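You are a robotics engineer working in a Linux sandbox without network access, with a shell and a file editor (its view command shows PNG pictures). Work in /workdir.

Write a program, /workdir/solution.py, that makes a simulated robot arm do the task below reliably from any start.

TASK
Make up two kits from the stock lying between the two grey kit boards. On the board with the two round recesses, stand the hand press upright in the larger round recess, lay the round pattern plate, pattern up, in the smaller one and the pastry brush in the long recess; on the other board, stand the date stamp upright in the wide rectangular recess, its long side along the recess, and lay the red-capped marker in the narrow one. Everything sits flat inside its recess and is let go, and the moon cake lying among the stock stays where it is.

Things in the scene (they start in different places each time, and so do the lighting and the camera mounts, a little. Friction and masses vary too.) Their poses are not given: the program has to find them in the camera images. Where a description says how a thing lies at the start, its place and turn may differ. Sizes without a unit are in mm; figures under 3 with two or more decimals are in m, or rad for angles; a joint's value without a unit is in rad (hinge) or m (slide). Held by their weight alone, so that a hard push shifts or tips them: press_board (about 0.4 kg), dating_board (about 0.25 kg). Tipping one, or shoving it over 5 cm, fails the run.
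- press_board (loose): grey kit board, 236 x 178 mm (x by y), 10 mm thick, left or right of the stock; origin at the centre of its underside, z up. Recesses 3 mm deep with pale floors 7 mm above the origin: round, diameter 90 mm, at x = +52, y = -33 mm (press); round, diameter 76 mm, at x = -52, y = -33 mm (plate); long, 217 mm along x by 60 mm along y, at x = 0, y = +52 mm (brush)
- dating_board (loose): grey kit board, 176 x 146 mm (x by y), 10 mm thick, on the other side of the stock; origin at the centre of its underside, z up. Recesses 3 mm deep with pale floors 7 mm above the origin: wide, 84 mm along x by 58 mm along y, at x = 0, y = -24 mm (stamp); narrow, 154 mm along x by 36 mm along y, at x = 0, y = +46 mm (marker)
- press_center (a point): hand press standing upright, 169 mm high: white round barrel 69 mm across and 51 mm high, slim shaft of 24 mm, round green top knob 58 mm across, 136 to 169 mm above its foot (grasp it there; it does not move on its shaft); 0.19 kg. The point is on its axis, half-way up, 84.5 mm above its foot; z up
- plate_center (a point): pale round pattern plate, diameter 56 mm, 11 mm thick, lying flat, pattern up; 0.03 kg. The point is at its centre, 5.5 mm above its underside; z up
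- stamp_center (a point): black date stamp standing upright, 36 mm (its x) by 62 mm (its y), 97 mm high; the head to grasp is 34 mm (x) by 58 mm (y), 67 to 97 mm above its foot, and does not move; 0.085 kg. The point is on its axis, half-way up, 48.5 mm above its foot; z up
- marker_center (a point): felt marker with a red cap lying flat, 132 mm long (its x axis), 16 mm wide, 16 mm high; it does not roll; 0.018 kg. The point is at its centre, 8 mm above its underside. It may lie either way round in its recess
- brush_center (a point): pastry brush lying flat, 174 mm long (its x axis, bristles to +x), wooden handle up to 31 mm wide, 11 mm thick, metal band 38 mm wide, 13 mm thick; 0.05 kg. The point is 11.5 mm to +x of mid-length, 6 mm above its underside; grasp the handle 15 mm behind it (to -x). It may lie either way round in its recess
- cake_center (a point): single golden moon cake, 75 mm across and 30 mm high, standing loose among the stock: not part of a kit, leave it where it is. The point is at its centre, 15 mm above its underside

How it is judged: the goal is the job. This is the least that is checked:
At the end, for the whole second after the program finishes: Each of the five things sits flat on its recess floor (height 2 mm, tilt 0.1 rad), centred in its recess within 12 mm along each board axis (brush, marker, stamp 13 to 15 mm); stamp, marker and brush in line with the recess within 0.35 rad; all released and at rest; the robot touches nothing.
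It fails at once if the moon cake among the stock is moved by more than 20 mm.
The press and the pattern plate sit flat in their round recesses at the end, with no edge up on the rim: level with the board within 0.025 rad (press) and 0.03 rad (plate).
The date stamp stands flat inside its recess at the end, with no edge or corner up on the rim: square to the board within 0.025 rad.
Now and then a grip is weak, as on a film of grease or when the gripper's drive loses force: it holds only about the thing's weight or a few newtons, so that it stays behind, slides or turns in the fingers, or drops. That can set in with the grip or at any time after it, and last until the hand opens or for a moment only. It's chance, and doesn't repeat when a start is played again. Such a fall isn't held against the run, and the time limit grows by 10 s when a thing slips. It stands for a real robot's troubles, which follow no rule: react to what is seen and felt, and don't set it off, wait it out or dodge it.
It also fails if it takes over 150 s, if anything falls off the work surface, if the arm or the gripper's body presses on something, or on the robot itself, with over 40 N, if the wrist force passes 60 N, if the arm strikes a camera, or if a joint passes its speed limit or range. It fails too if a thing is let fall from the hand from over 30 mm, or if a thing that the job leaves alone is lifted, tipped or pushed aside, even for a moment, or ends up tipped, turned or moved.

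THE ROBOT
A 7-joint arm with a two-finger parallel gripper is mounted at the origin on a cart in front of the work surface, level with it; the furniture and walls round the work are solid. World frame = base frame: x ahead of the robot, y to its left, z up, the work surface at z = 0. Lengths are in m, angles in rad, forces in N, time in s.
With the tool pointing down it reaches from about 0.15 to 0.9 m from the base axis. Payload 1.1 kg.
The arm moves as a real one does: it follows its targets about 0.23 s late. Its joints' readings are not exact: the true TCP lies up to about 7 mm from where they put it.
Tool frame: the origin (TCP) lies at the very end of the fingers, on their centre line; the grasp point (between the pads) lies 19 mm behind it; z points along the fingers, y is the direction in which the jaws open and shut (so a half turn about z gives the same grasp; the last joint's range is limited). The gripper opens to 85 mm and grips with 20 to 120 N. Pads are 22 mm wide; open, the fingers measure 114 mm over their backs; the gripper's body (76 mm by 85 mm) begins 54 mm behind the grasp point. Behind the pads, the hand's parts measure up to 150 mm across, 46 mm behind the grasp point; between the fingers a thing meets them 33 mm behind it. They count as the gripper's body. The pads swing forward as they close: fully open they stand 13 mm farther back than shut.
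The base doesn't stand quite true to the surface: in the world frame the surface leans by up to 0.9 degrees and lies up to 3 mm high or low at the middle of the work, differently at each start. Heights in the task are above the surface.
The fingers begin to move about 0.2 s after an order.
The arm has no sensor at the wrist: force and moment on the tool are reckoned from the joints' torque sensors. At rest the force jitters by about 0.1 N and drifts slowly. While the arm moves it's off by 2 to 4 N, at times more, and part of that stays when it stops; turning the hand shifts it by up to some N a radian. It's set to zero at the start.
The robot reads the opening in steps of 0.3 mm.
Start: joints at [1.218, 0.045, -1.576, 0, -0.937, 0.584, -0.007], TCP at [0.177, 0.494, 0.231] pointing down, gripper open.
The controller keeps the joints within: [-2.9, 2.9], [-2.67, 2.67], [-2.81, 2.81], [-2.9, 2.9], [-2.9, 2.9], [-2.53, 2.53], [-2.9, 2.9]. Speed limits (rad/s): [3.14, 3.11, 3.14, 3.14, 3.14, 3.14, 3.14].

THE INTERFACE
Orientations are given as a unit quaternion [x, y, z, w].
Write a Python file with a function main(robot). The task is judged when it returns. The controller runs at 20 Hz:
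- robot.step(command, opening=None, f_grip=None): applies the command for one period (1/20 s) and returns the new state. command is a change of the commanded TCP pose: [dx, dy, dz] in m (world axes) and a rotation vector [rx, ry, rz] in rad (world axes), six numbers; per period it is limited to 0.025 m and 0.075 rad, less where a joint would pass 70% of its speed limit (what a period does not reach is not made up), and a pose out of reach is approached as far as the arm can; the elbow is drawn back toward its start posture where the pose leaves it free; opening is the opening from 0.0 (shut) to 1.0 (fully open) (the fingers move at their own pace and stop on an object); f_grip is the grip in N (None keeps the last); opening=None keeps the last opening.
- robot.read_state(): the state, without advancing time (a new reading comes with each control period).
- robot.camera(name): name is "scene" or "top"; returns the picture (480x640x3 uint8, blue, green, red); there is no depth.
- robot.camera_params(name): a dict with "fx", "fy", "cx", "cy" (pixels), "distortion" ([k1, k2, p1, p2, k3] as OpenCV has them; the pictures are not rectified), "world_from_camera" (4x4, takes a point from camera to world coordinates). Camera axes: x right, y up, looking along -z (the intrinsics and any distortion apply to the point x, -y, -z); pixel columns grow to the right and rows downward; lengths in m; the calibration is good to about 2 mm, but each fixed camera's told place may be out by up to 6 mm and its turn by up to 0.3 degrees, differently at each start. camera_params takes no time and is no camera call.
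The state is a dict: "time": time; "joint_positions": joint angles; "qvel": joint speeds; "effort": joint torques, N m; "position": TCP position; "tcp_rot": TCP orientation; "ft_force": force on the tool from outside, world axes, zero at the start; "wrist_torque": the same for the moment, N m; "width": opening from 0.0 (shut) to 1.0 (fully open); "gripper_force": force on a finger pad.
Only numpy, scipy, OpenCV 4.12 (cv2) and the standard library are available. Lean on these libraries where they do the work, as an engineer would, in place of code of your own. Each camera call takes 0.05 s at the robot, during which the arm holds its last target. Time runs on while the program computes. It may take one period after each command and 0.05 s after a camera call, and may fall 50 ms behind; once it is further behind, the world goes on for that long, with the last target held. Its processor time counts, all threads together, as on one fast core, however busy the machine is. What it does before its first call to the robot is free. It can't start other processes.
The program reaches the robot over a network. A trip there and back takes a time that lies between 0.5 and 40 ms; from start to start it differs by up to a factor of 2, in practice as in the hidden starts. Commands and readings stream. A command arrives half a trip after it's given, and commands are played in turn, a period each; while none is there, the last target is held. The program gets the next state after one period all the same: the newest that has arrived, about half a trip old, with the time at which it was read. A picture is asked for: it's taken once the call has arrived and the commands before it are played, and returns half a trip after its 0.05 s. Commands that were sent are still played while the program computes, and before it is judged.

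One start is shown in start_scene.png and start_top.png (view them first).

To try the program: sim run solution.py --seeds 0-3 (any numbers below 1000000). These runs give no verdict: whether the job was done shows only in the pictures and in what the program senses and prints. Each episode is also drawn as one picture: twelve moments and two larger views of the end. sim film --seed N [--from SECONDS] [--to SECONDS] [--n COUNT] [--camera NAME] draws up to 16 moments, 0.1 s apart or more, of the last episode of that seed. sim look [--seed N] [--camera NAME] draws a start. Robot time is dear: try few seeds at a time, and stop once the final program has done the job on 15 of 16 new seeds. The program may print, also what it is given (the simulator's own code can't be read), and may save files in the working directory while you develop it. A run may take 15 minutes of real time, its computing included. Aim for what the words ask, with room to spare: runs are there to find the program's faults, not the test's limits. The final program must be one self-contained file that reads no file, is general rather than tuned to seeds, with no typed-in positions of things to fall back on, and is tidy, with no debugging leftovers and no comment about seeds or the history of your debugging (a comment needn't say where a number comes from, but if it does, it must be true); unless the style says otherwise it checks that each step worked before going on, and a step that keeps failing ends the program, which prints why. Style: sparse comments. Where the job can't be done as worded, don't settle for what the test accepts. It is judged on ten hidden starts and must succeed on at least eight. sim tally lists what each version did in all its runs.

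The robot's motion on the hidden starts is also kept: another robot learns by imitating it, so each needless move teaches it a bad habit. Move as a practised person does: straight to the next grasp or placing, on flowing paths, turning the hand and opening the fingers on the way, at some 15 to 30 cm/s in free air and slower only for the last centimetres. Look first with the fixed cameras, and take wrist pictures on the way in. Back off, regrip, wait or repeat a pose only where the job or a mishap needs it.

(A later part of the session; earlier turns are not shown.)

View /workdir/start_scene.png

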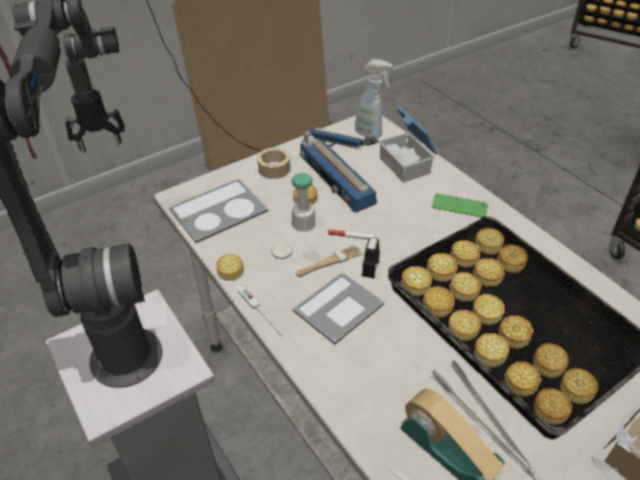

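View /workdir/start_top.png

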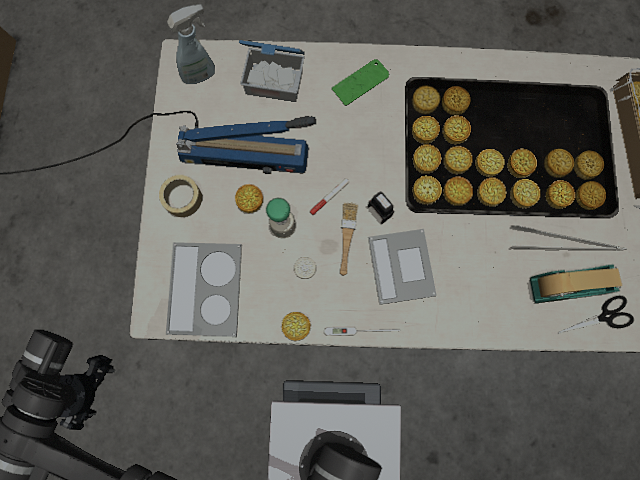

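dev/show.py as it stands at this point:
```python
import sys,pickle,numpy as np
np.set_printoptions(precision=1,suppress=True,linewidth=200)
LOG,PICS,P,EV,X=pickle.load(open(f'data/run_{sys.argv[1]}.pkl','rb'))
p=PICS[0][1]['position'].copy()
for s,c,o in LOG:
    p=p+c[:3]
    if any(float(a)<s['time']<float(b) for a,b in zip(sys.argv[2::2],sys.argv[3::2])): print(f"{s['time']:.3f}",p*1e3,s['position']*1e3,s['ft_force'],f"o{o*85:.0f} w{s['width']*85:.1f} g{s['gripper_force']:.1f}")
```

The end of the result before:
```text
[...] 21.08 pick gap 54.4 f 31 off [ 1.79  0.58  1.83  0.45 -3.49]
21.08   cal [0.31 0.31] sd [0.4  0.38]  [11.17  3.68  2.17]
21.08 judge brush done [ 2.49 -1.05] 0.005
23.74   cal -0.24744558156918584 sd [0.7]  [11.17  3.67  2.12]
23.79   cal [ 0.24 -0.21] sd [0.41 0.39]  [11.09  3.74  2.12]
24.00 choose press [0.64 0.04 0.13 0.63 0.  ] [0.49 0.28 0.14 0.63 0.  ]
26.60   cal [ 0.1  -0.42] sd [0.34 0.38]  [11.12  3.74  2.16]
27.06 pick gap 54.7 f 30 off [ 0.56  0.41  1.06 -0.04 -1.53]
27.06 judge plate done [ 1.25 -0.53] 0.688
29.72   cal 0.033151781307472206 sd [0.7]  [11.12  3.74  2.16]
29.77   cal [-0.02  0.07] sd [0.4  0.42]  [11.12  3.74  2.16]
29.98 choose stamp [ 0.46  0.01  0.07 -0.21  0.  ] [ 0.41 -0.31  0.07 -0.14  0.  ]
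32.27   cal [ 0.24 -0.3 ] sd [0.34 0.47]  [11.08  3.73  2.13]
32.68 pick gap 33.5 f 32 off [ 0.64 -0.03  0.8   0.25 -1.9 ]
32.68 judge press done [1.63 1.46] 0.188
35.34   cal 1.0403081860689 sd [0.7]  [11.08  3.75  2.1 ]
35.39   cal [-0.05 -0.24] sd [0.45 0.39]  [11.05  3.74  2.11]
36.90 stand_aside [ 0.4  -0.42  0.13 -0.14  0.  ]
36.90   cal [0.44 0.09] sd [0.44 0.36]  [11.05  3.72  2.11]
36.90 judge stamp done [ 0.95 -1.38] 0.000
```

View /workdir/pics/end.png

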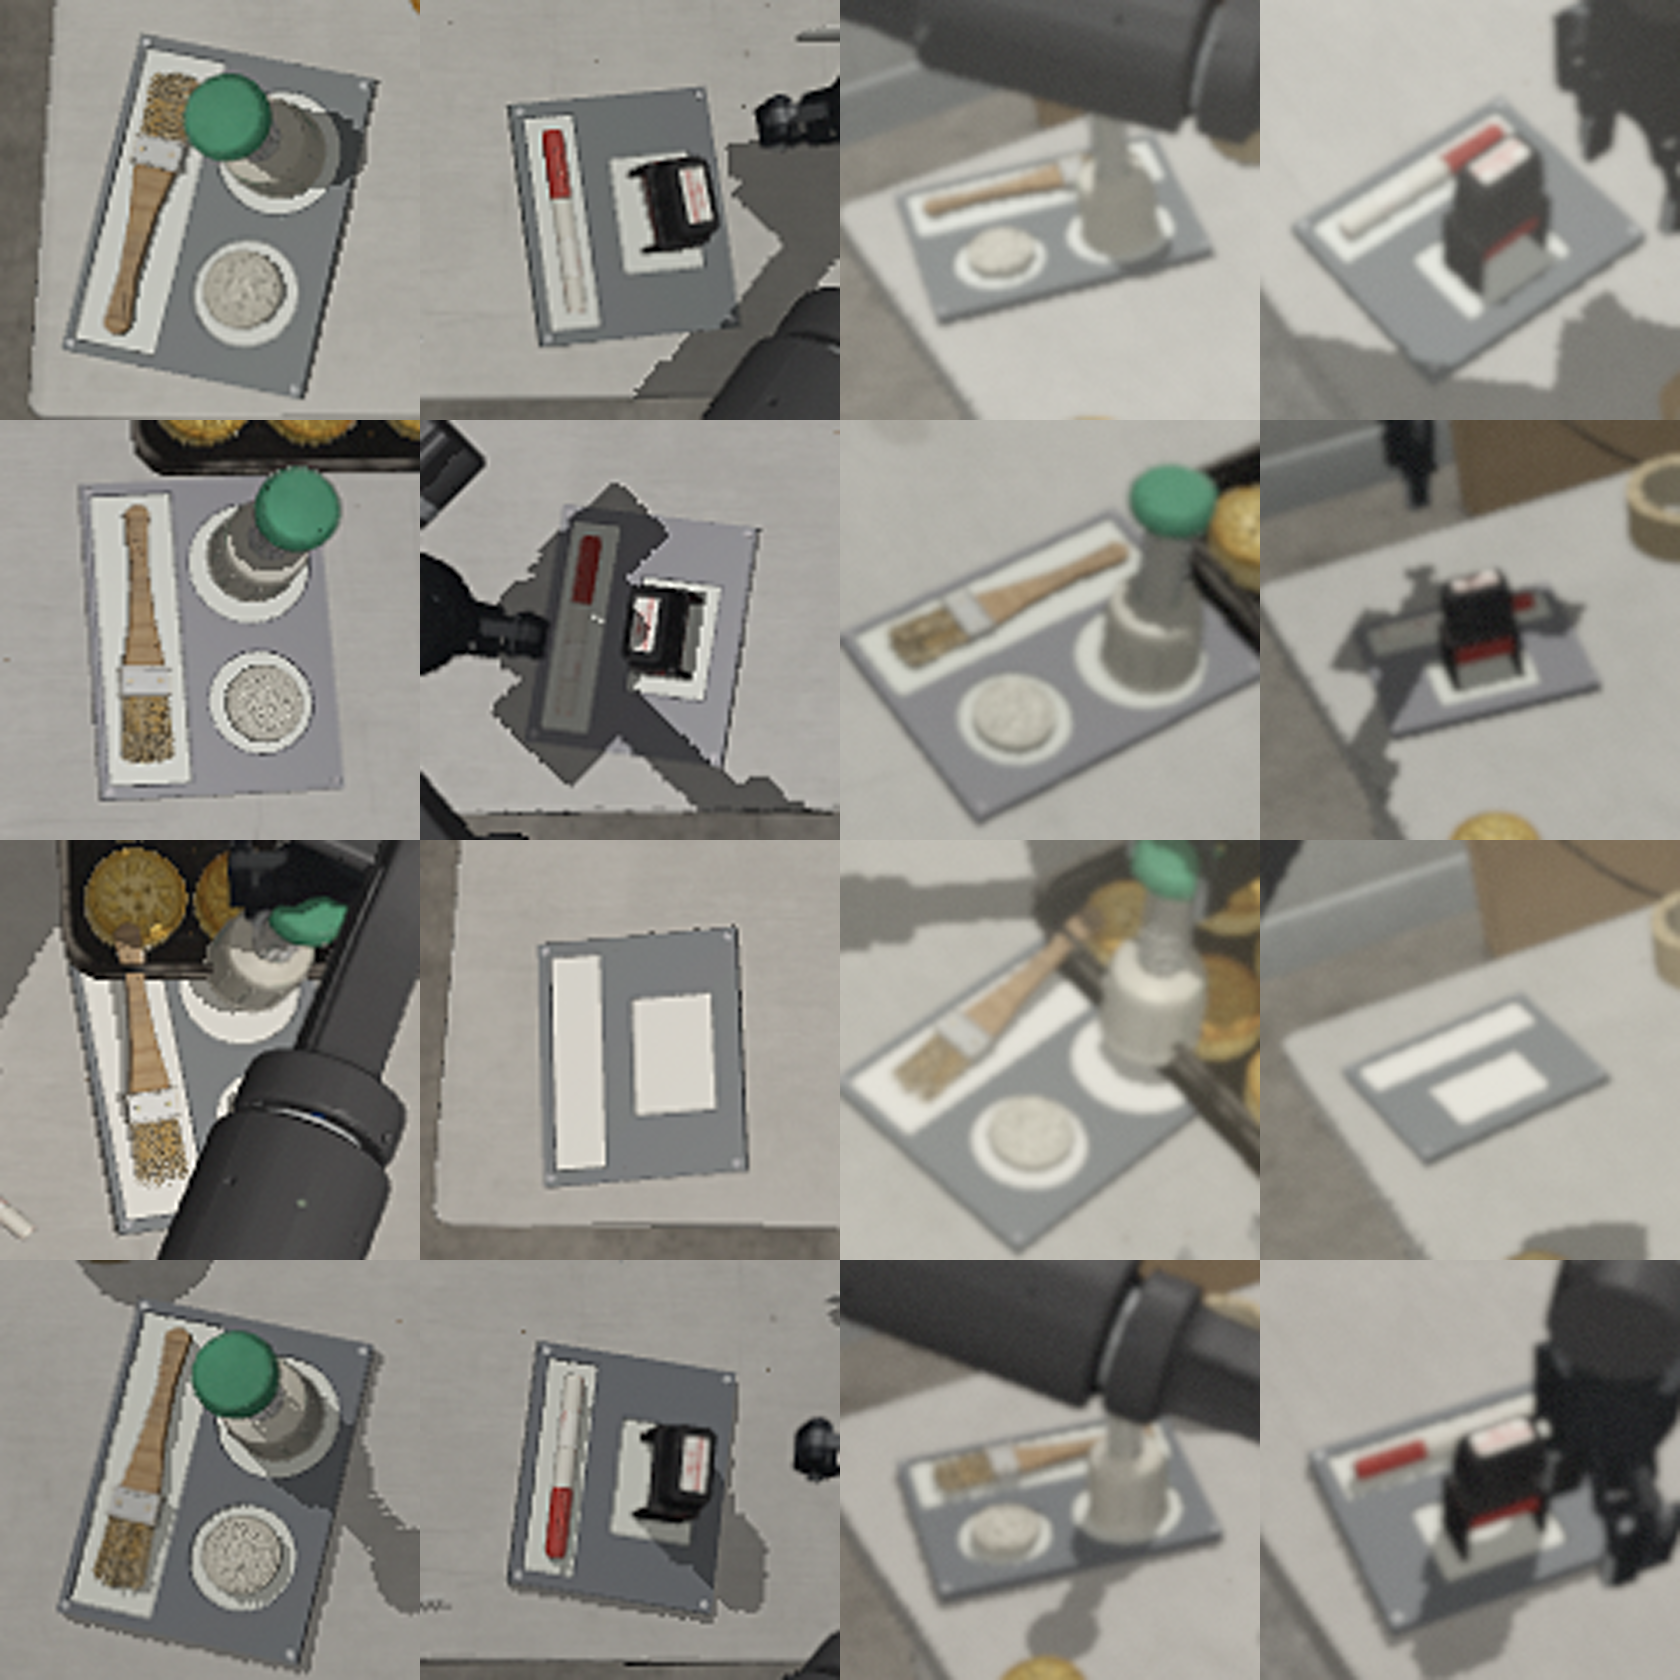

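```bash
cd /workdir; sim tally; python3 dev/show.py 172ec4 14.3 15.3 19.2 19.9;  python3 dev/show.py a80f52 17.4 20.5 | awk 'NR%2'; python3 dev/show.py a80f52 22.8 26.8 | awk 'NR%3==0'; sim film --seed 14 --from 13.5 --to 20 --n 4
```

```text
version 1, dev/cap.py: 4 runs, on seeds 0-3; peak wrist force 0 N, highest fall 0 mm, largest shift of a thing to be left alone 0 mm
version 2, dev/ex1.py: 1 runs, on seeds 0; peak wrist force 38 N, highest fall 0 mm, largest shift of a thing to be left alone 0 mm
version 3, dev/cap.py: 16 runs, on seeds 4-19; peak wrist force 0 N, highest fall 0 mm, largest shift of a thing to be left alone 0 mm
version 4, dev/wrapped.py: 1 runs, on seeds 0; peak wrist force 61 N, highest fall 0 mm, largest shift of a thing to be left alone 0 mm
version 5, dev/wrapped.py: 1 runs, on seeds 0; peak wrist force 22 N, highest fall 0 mm, largest shift of a thing to be left alone 0 mm
version 6, dev/wrapped.py: 1 runs, on seeds 0; peak wrist force 19 N, highest fall 0 mm, largest shift of a thing to be left alone 0 mm
version 7, dev/wrapped.py: 3 runs, on seeds 1-3; peak wrist force 23 N, highest fall 0 mm, largest shift of a thing to be left alone 0 mm
version 8, dev/wrapped.py: 4 runs, on seeds 0,3,11,14; peak wrist force 51 N, highest fall 0 mm, largest shift of a thing to be left alone 0 mm
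The program as it stands hasn't run.
14.308 [ 604.1 -217.1   51.8] [ 617.5 -202.4   83. ] [ 1.6 -0.2  0.1] o0 w25.2 g29.4
14.358 [ 604.1 -217.1   45.5] [ 613.5 -207.4   79.6] [ 0.3  0.4 -0.9] o0 w25.2 g29.4
14.408 [ 604.2 -217.1   40.4] [ 610.7 -210.9   76. ] [0.2 1.4 0.7] o0 w25.2 g29.4
14.458 [ 604.2 -217.1   36.2] [ 609.8 -213.4   71. ] [-1.3  0.8  0.4] o0 w25.2 g29.4
14.508 [ 604.2 -217.1   32.7] [ 608.9 -215.    64.5] [-0.5  1.6  0. ] o0 w25.2 g29.4
14.558 [ 604.2 -217.1   29.9] [ 607.7 -215.7   57.3] [-0.1  0.4 -0.5] o0 w25.2 g29.4
14.608 [ 604.2 -217.1   27.6] [ 606.9 -216.1   50.5] [0.2 1.1 2.6] o0 w25.2 g29.2
14.658 [ 604.2 -217.1   25.7] [ 606.3 -216.4   44.8] [0.3 0.8 3.2] o0 w25.2 g29.3
14.708 [ 604.2 -217.1   24.1] [ 605.7 -216.5   40.1] [-5.1  2.9 35.5] o0 w25.2 g36.4
14.758 [ 605.7 -216.5   41.6] [ 605.8 -216.6   39. ] [-8.8  5.5 46.3] o0 w25.2 g38.5
14.808 [ 605.7 -216.5   41.6] [ 605.9 -216.6   38.7] [-9.7  6.  48.7] o45 w25.2 g39.4
14.925 [ 605.7 -216.5   41.6] [ 605.9 -216.7   38.9] [-8.9  5.  32.4] o45 w25.2 g37.2
14.975 [ 605.7 -216.5   41.6] [ 605.9 -216.6   39.1] [-6.5  3.5 23.7] o45 w25.2 g36.1
15.025 [ 605.7 -216.5   41.6] [ 605.8 -216.6   38.7] [-0.9  0.4 -0.7] o45 w30.8 g0.0
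15.075 [ 605.5 -215.9   43.5] [ 605.7 -216.6   38.6] [-1.3 -0.  -0.8] o45 w38.4 g0.0
15.125 [ 605.3 -214.5   47.2] [ 605.8 -216.5   38.7] [-0.3 -0.3 -0.2] o45 w44.4 g0.0
15.175 [ 604.9 -211.8   52.7] [ 605.7 -216.2   38.7] [-0.1 -0.3 -0.1] o45 w45.1 g0.0
15.225 [ 604.2 -206.9   59.4] [ 605.2 -215.8   39.3] [ 0.   0.3 -0.9] o45 w45.1 g0.0
15.275 [ 603.  -199.4   67.1] [ 604.3 -215.4   41.2] [ 0.5 -0.3 -1.1] o45 w45.1 g0.0
19.250 [ 638.2 -296.4  201.2] [ 629.  -255.   213.6] [-0.3  1.6 -2.3] o0 w54.7 g32.2
19.300 [ 638.6 -298.   193.4] [ 631.5 -266.5  213. ] [-0.2  0.2 -2.2] o0 w54.7 g32.2
19.350 [ 638.7 -298.4  185.2] [ 633.6 -276.2  211.6] [-0.6  1.2 -1.2] o0 w54.7 g32.2
19.400 [ 638.8 -298.5  178.3] [ 635.4 -283.8  208.6] [ 0.2  0.4 -1.5] o0 w54.7 g32.2
19.450 [ 638.8 -298.5  172.5] [ 636.3 -289.   203.8] [ 0.1  0.9 -1.3] o0 w54.7 g32.2
19.500 [ 638.8 -298.5  167.8] [ 636.3 -292.1  198. ] [ 0.   1.1 -2. ] o0 w54.7 g32.1
19.550 [ 638.9 -298.5  164. ] [ 637.6 -294.7  192.6] [-0.2  0.4 -1.5] o0 w54.7 g32.2
19.600 [ 638.9 -298.5  160.8] [ 638.8 -296.4  186.9] [-1.1  1.7 -3.2] o0 w54.7 g32.2
19.650 [ 638.9 -298.5  158.3] [ 639.1 -297.3  182.5] [-11.9  -1.3  48.3] o0 w54.7 g35.0
19.700 [ 639.1 -297.3  184. ] [ 639.9 -298.5  182.4] [-12.5   2.8  50.6] o0 w54.7 g35.2
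17.425 [639.   17.8 133.4] [639.2  17.8 134.4] [-0.7 -1.7  0.6] o0 w77.2 g0.0
17.525 [639.   17.8 133.4] [639.2  17.8 134.2] [-0.3 -1.7 -0. ] o0 w63.6 g0.0
17.625 [639.   17.8 133.4] [639.8  17.9 134.4] [-0.  -0.9 13. ] o0 w54.4 g30.4
17.792 [638.9  17.8 135.5] [639.7  17.9 134.2] [-0.6 -1.7  2.3] o0 w54.4 g30.1
17.892 [638.6  17.6 146.3] [639.6  18.  134. ] [ 0.2 -1.8  0.2] o0 w55.4 g6.0
17.992 [635.5  14.5 161.3] [639.1  17.9 134.1] [ 1.2 -1.6 -1.2] o0 w55.4 g2.9
18.092 [626.    4.2 169. ] [635.6  17.8 140.3] [ 0.1 -1.2 -3.8] o0 w54.0 g31.9
18.192 [609.8 -15.5 171.2] [633.3  14.9 153.1] [ 0.7 -2.8 -4.4] o0 w54.0 g31.9
18.292 [594.6 -37.9 172. ] [628.1   4.2 166.2] [ 1.8 -0.6 -2.4] o0 w54.0 g31.9
18.392 [581.6 -61.6 172.9] [613.9 -13.3 171.7] [-0.5 -1.7 -3.2] o0 w54.0 g31.9
18.492 [571.4 -86.7 173.6] [599.8 -34.2 173.8] [ 0.1 -1.7 -2.7] o0 w54.0 g31.9
18.592 [ 564.1 -112.7  173.8] [587.1 -57.1 175.2] [-0.  -1.4 -2. ] o0 w54.0 g31.9
18.692 [ 559.8 -139.5  174. ] [576.6 -81.6 176.2] [-0.6 -1.2 -3. ] o0 w54.0 g31.9
18.792 [ 558.6 -166.6  174.3] [ 568.7 -107.2  176.6] [ 0.9 -1.2 -2.7] o0 w54.0 g31.9
18.892 [ 560.2 -193.7  174.5] [ 562.9 -133.3  176.8] [-0.7 -2.1 -2.4] o0 w54.0 g31.9
18.992 [ 564.5 -220.5  174.8] [ 559.2 -159.5  177.1] [-0.5 -1.2 -3.8] o0 w54.0 g31.9
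19.092 [ 569.3 -241.2  173.7] [ 559.2 -186.   177.6] [-0.7 -1.1 -3.1] o0 w54.0 g31.9
19.192 [ 571.7 -249.8  167.6] [ 562.4 -211.5  177.7] [-1.3 -2.  -2.3] o0 w54.0 g31.9
19.292 [ 572.4 -252.   159.7] [ 566.2 -231.6  175.7] [-0.2 -2.  -2.2] o0 w54.0 g31.9
19.392 [ 572.6 -252.4  153.4] [ 569.  -243.4  169.8] [-0.5 -3.  -2. ] o0 w54.0 g31.9
19.492 [ 572.7 -252.6  149. ] [ 569.4 -247.9  162.3] [-0.5 -2.7 -2.9] o0 w54.0 g31.9
19.592 [ 572.7 -252.6  146. ] [ 571.6 -250.2  157.1] [-1.1 -2.8 -2.6] o0 w54.0 g31.9
19.692 [ 572.8 -252.6  144. ] [ 573.9 -251.9  153.7] [ 0.4 -1.3 -1.3] o0 w54.0 g31.9
19.792 [ 572.8 -252.6  142.6] [ 573.9 -252.3  149.9] [-0.4 -2.4 -2.4] o0 w54.0 g31.9
19.892 [ 572.8 -252.6  141.4] [ 573.3 -252.3  146.5] [ 1.1 -1.6 -1.4] o0 w54.0 g31.9
19.992 [ 572.8 -252.6  140.2] [ 573.1 -252.4  144.3] [ 0.1 -1.2 -1.1] o0 w54.0 g31.9
20.092 [ 572.8 -252.7  139. ] [ 573.  -252.5  142.6] [-0.8 -2.  -2.1] o0 w54.0 g31.9
20.192 [ 573.1 -252.6  143.4] [ 573.6 -252.8  141.9] [-1.2 -2.2  5.4] o0 w54.0 g32.5
20.358 [ 573.1 -252.6  143.4] [ 573.7 -252.8  141.9] [-2.  -2.   6.2] o84 w54.0 g32.6
20.458 [ 573.1 -252.6  143.4] [ 573.7 -252.8  141.9] [-0.7 -2.5  0.1] o84 w61.0 g0.0
22.917 [658.8 -79.2   5.9] [659.  -79.2   6.7] [ 0.3 -1.5  0. ] o0 w20.2 g0.1
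23.133 [658.7 -79.2   8. ] [659.4 -79.3   6.8] [ 0.4 -2.4  6.3] o0 w14.6 g32.1
23.283 [657.2 -78.2  26.5] [659.4 -79.3   6.8] [ 0.5 -2.4  6.2] o0 w14.6 g32.0
23.433 [642.7 -68.5  38.6] [656.1 -78.3  13.6] [-0.7 -2.3 -3.5] o0 w14.6 g31.2
23.583 [610.9 -45.4  43.3] [649.9 -72.3  31.9] [ 1.7 -2.8 -1.3] o0 w14.6 g31.2
23.733 [579.8 -19.5  48. ] [625.7 -54.9  40.9] [ 0.6 -2.4 -1. ] o0 w14.6 g31.2
23.883 [550.7   8.7  52.8] [596.2 -31.2  46.7] [ 0.6 -2.7 -1.1] o0 w14.6 g31.2
24.033 [524.   39.3  56.3] [566.8  -4.3  51.8] [ 1.7 -3.3 -1.6] o0 w14.6 g31.2
24.183 [500.   72.2  56.4] [539.3  25.1  55.9] [-0.4 -2.6 -0.4] o0 w14.6 g31.2
24.333 [479.1 107.1  56.3] [514.   56.8  57.4] [-0.  -2.1 -1.6] o0 w14.6 g31.2
24.483 [461.5 143.9  56.3] [491.5  90.6  57.7] [ 0.9 -3.7 -1.3] o0 w14.6 g31.2
24.633 [447.4 182.2  56.2] [472.3 126.2  57.6] [ 0.3 -2.9 -1.2] o0 w14.6 g31.2
24.783 [436.9 221.5  54.9] [456.5 163.4  57.5] [ 0.3 -3.2 -1.9] o0 w14.6 g31.2
24.933 [429.8 261.6  53.2] [441.7 200.8  56.8] [ 0.6 -2.9 -2. ] o0 w14.6 g31.2
25.083 [425.9 302.2  51.5] [432.6 239.9  55.4] [-0.7 -2.7 -1.4] o0 w14.6 g31.2
25.233 [424.9 342.9  49.9] [427.1 279.7  53.9] [-0.2 -2.3 -1.4] o0 w14.6 g31.2
25.383 [426.2 376.4  47. ] [424.6 320.   52.5] [-1.4 -2.  -1.2] o0 w14.6 g31.2
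25.533 [426.8 385.9  36.3] [424.7 356.4  50. ] [-0.3 -1.7 -1. ] o0 w14.6 g31.2
25.683 [427.  386.9  26.5] [425.7 376.9  42.2] [ 0.1 -3.  -0.5] o0 w14.6 g31.2
25.833 [427.1 387.   20.7] [425.3 382.3  31.7] [ 1.1 -3.  -0.5] o0 w14.6 g31.2
26.042 [426.9 387.8  17.4] [426.5 385.4  22.9] [-0.7 -2.5 -0.8] o0 w14.6 g31.2
26.192 [426.9 388.   15.4] [427.1 387.   19.8] [ 0.1 -2.1 -0.5] o0 w14.6 g31.2
26.342 [426.9 388.   13.6] [427.3 387.9  17.4] [-0.4 -1.7 -0.7] o0 w14.6 g31.2
26.492 [426.9 388.   11.8] [427.8 388.6  15.9] [-1.4 -2.1  7.6] o0 w14.3 g32.6
26.708 [427.8 388.6  17.4] [427.9 388.8  15.9] [-1.1 -2.8  5.4] o21 w14.3 g32.4
picture: /workdir/pics/part_1_14.png
```

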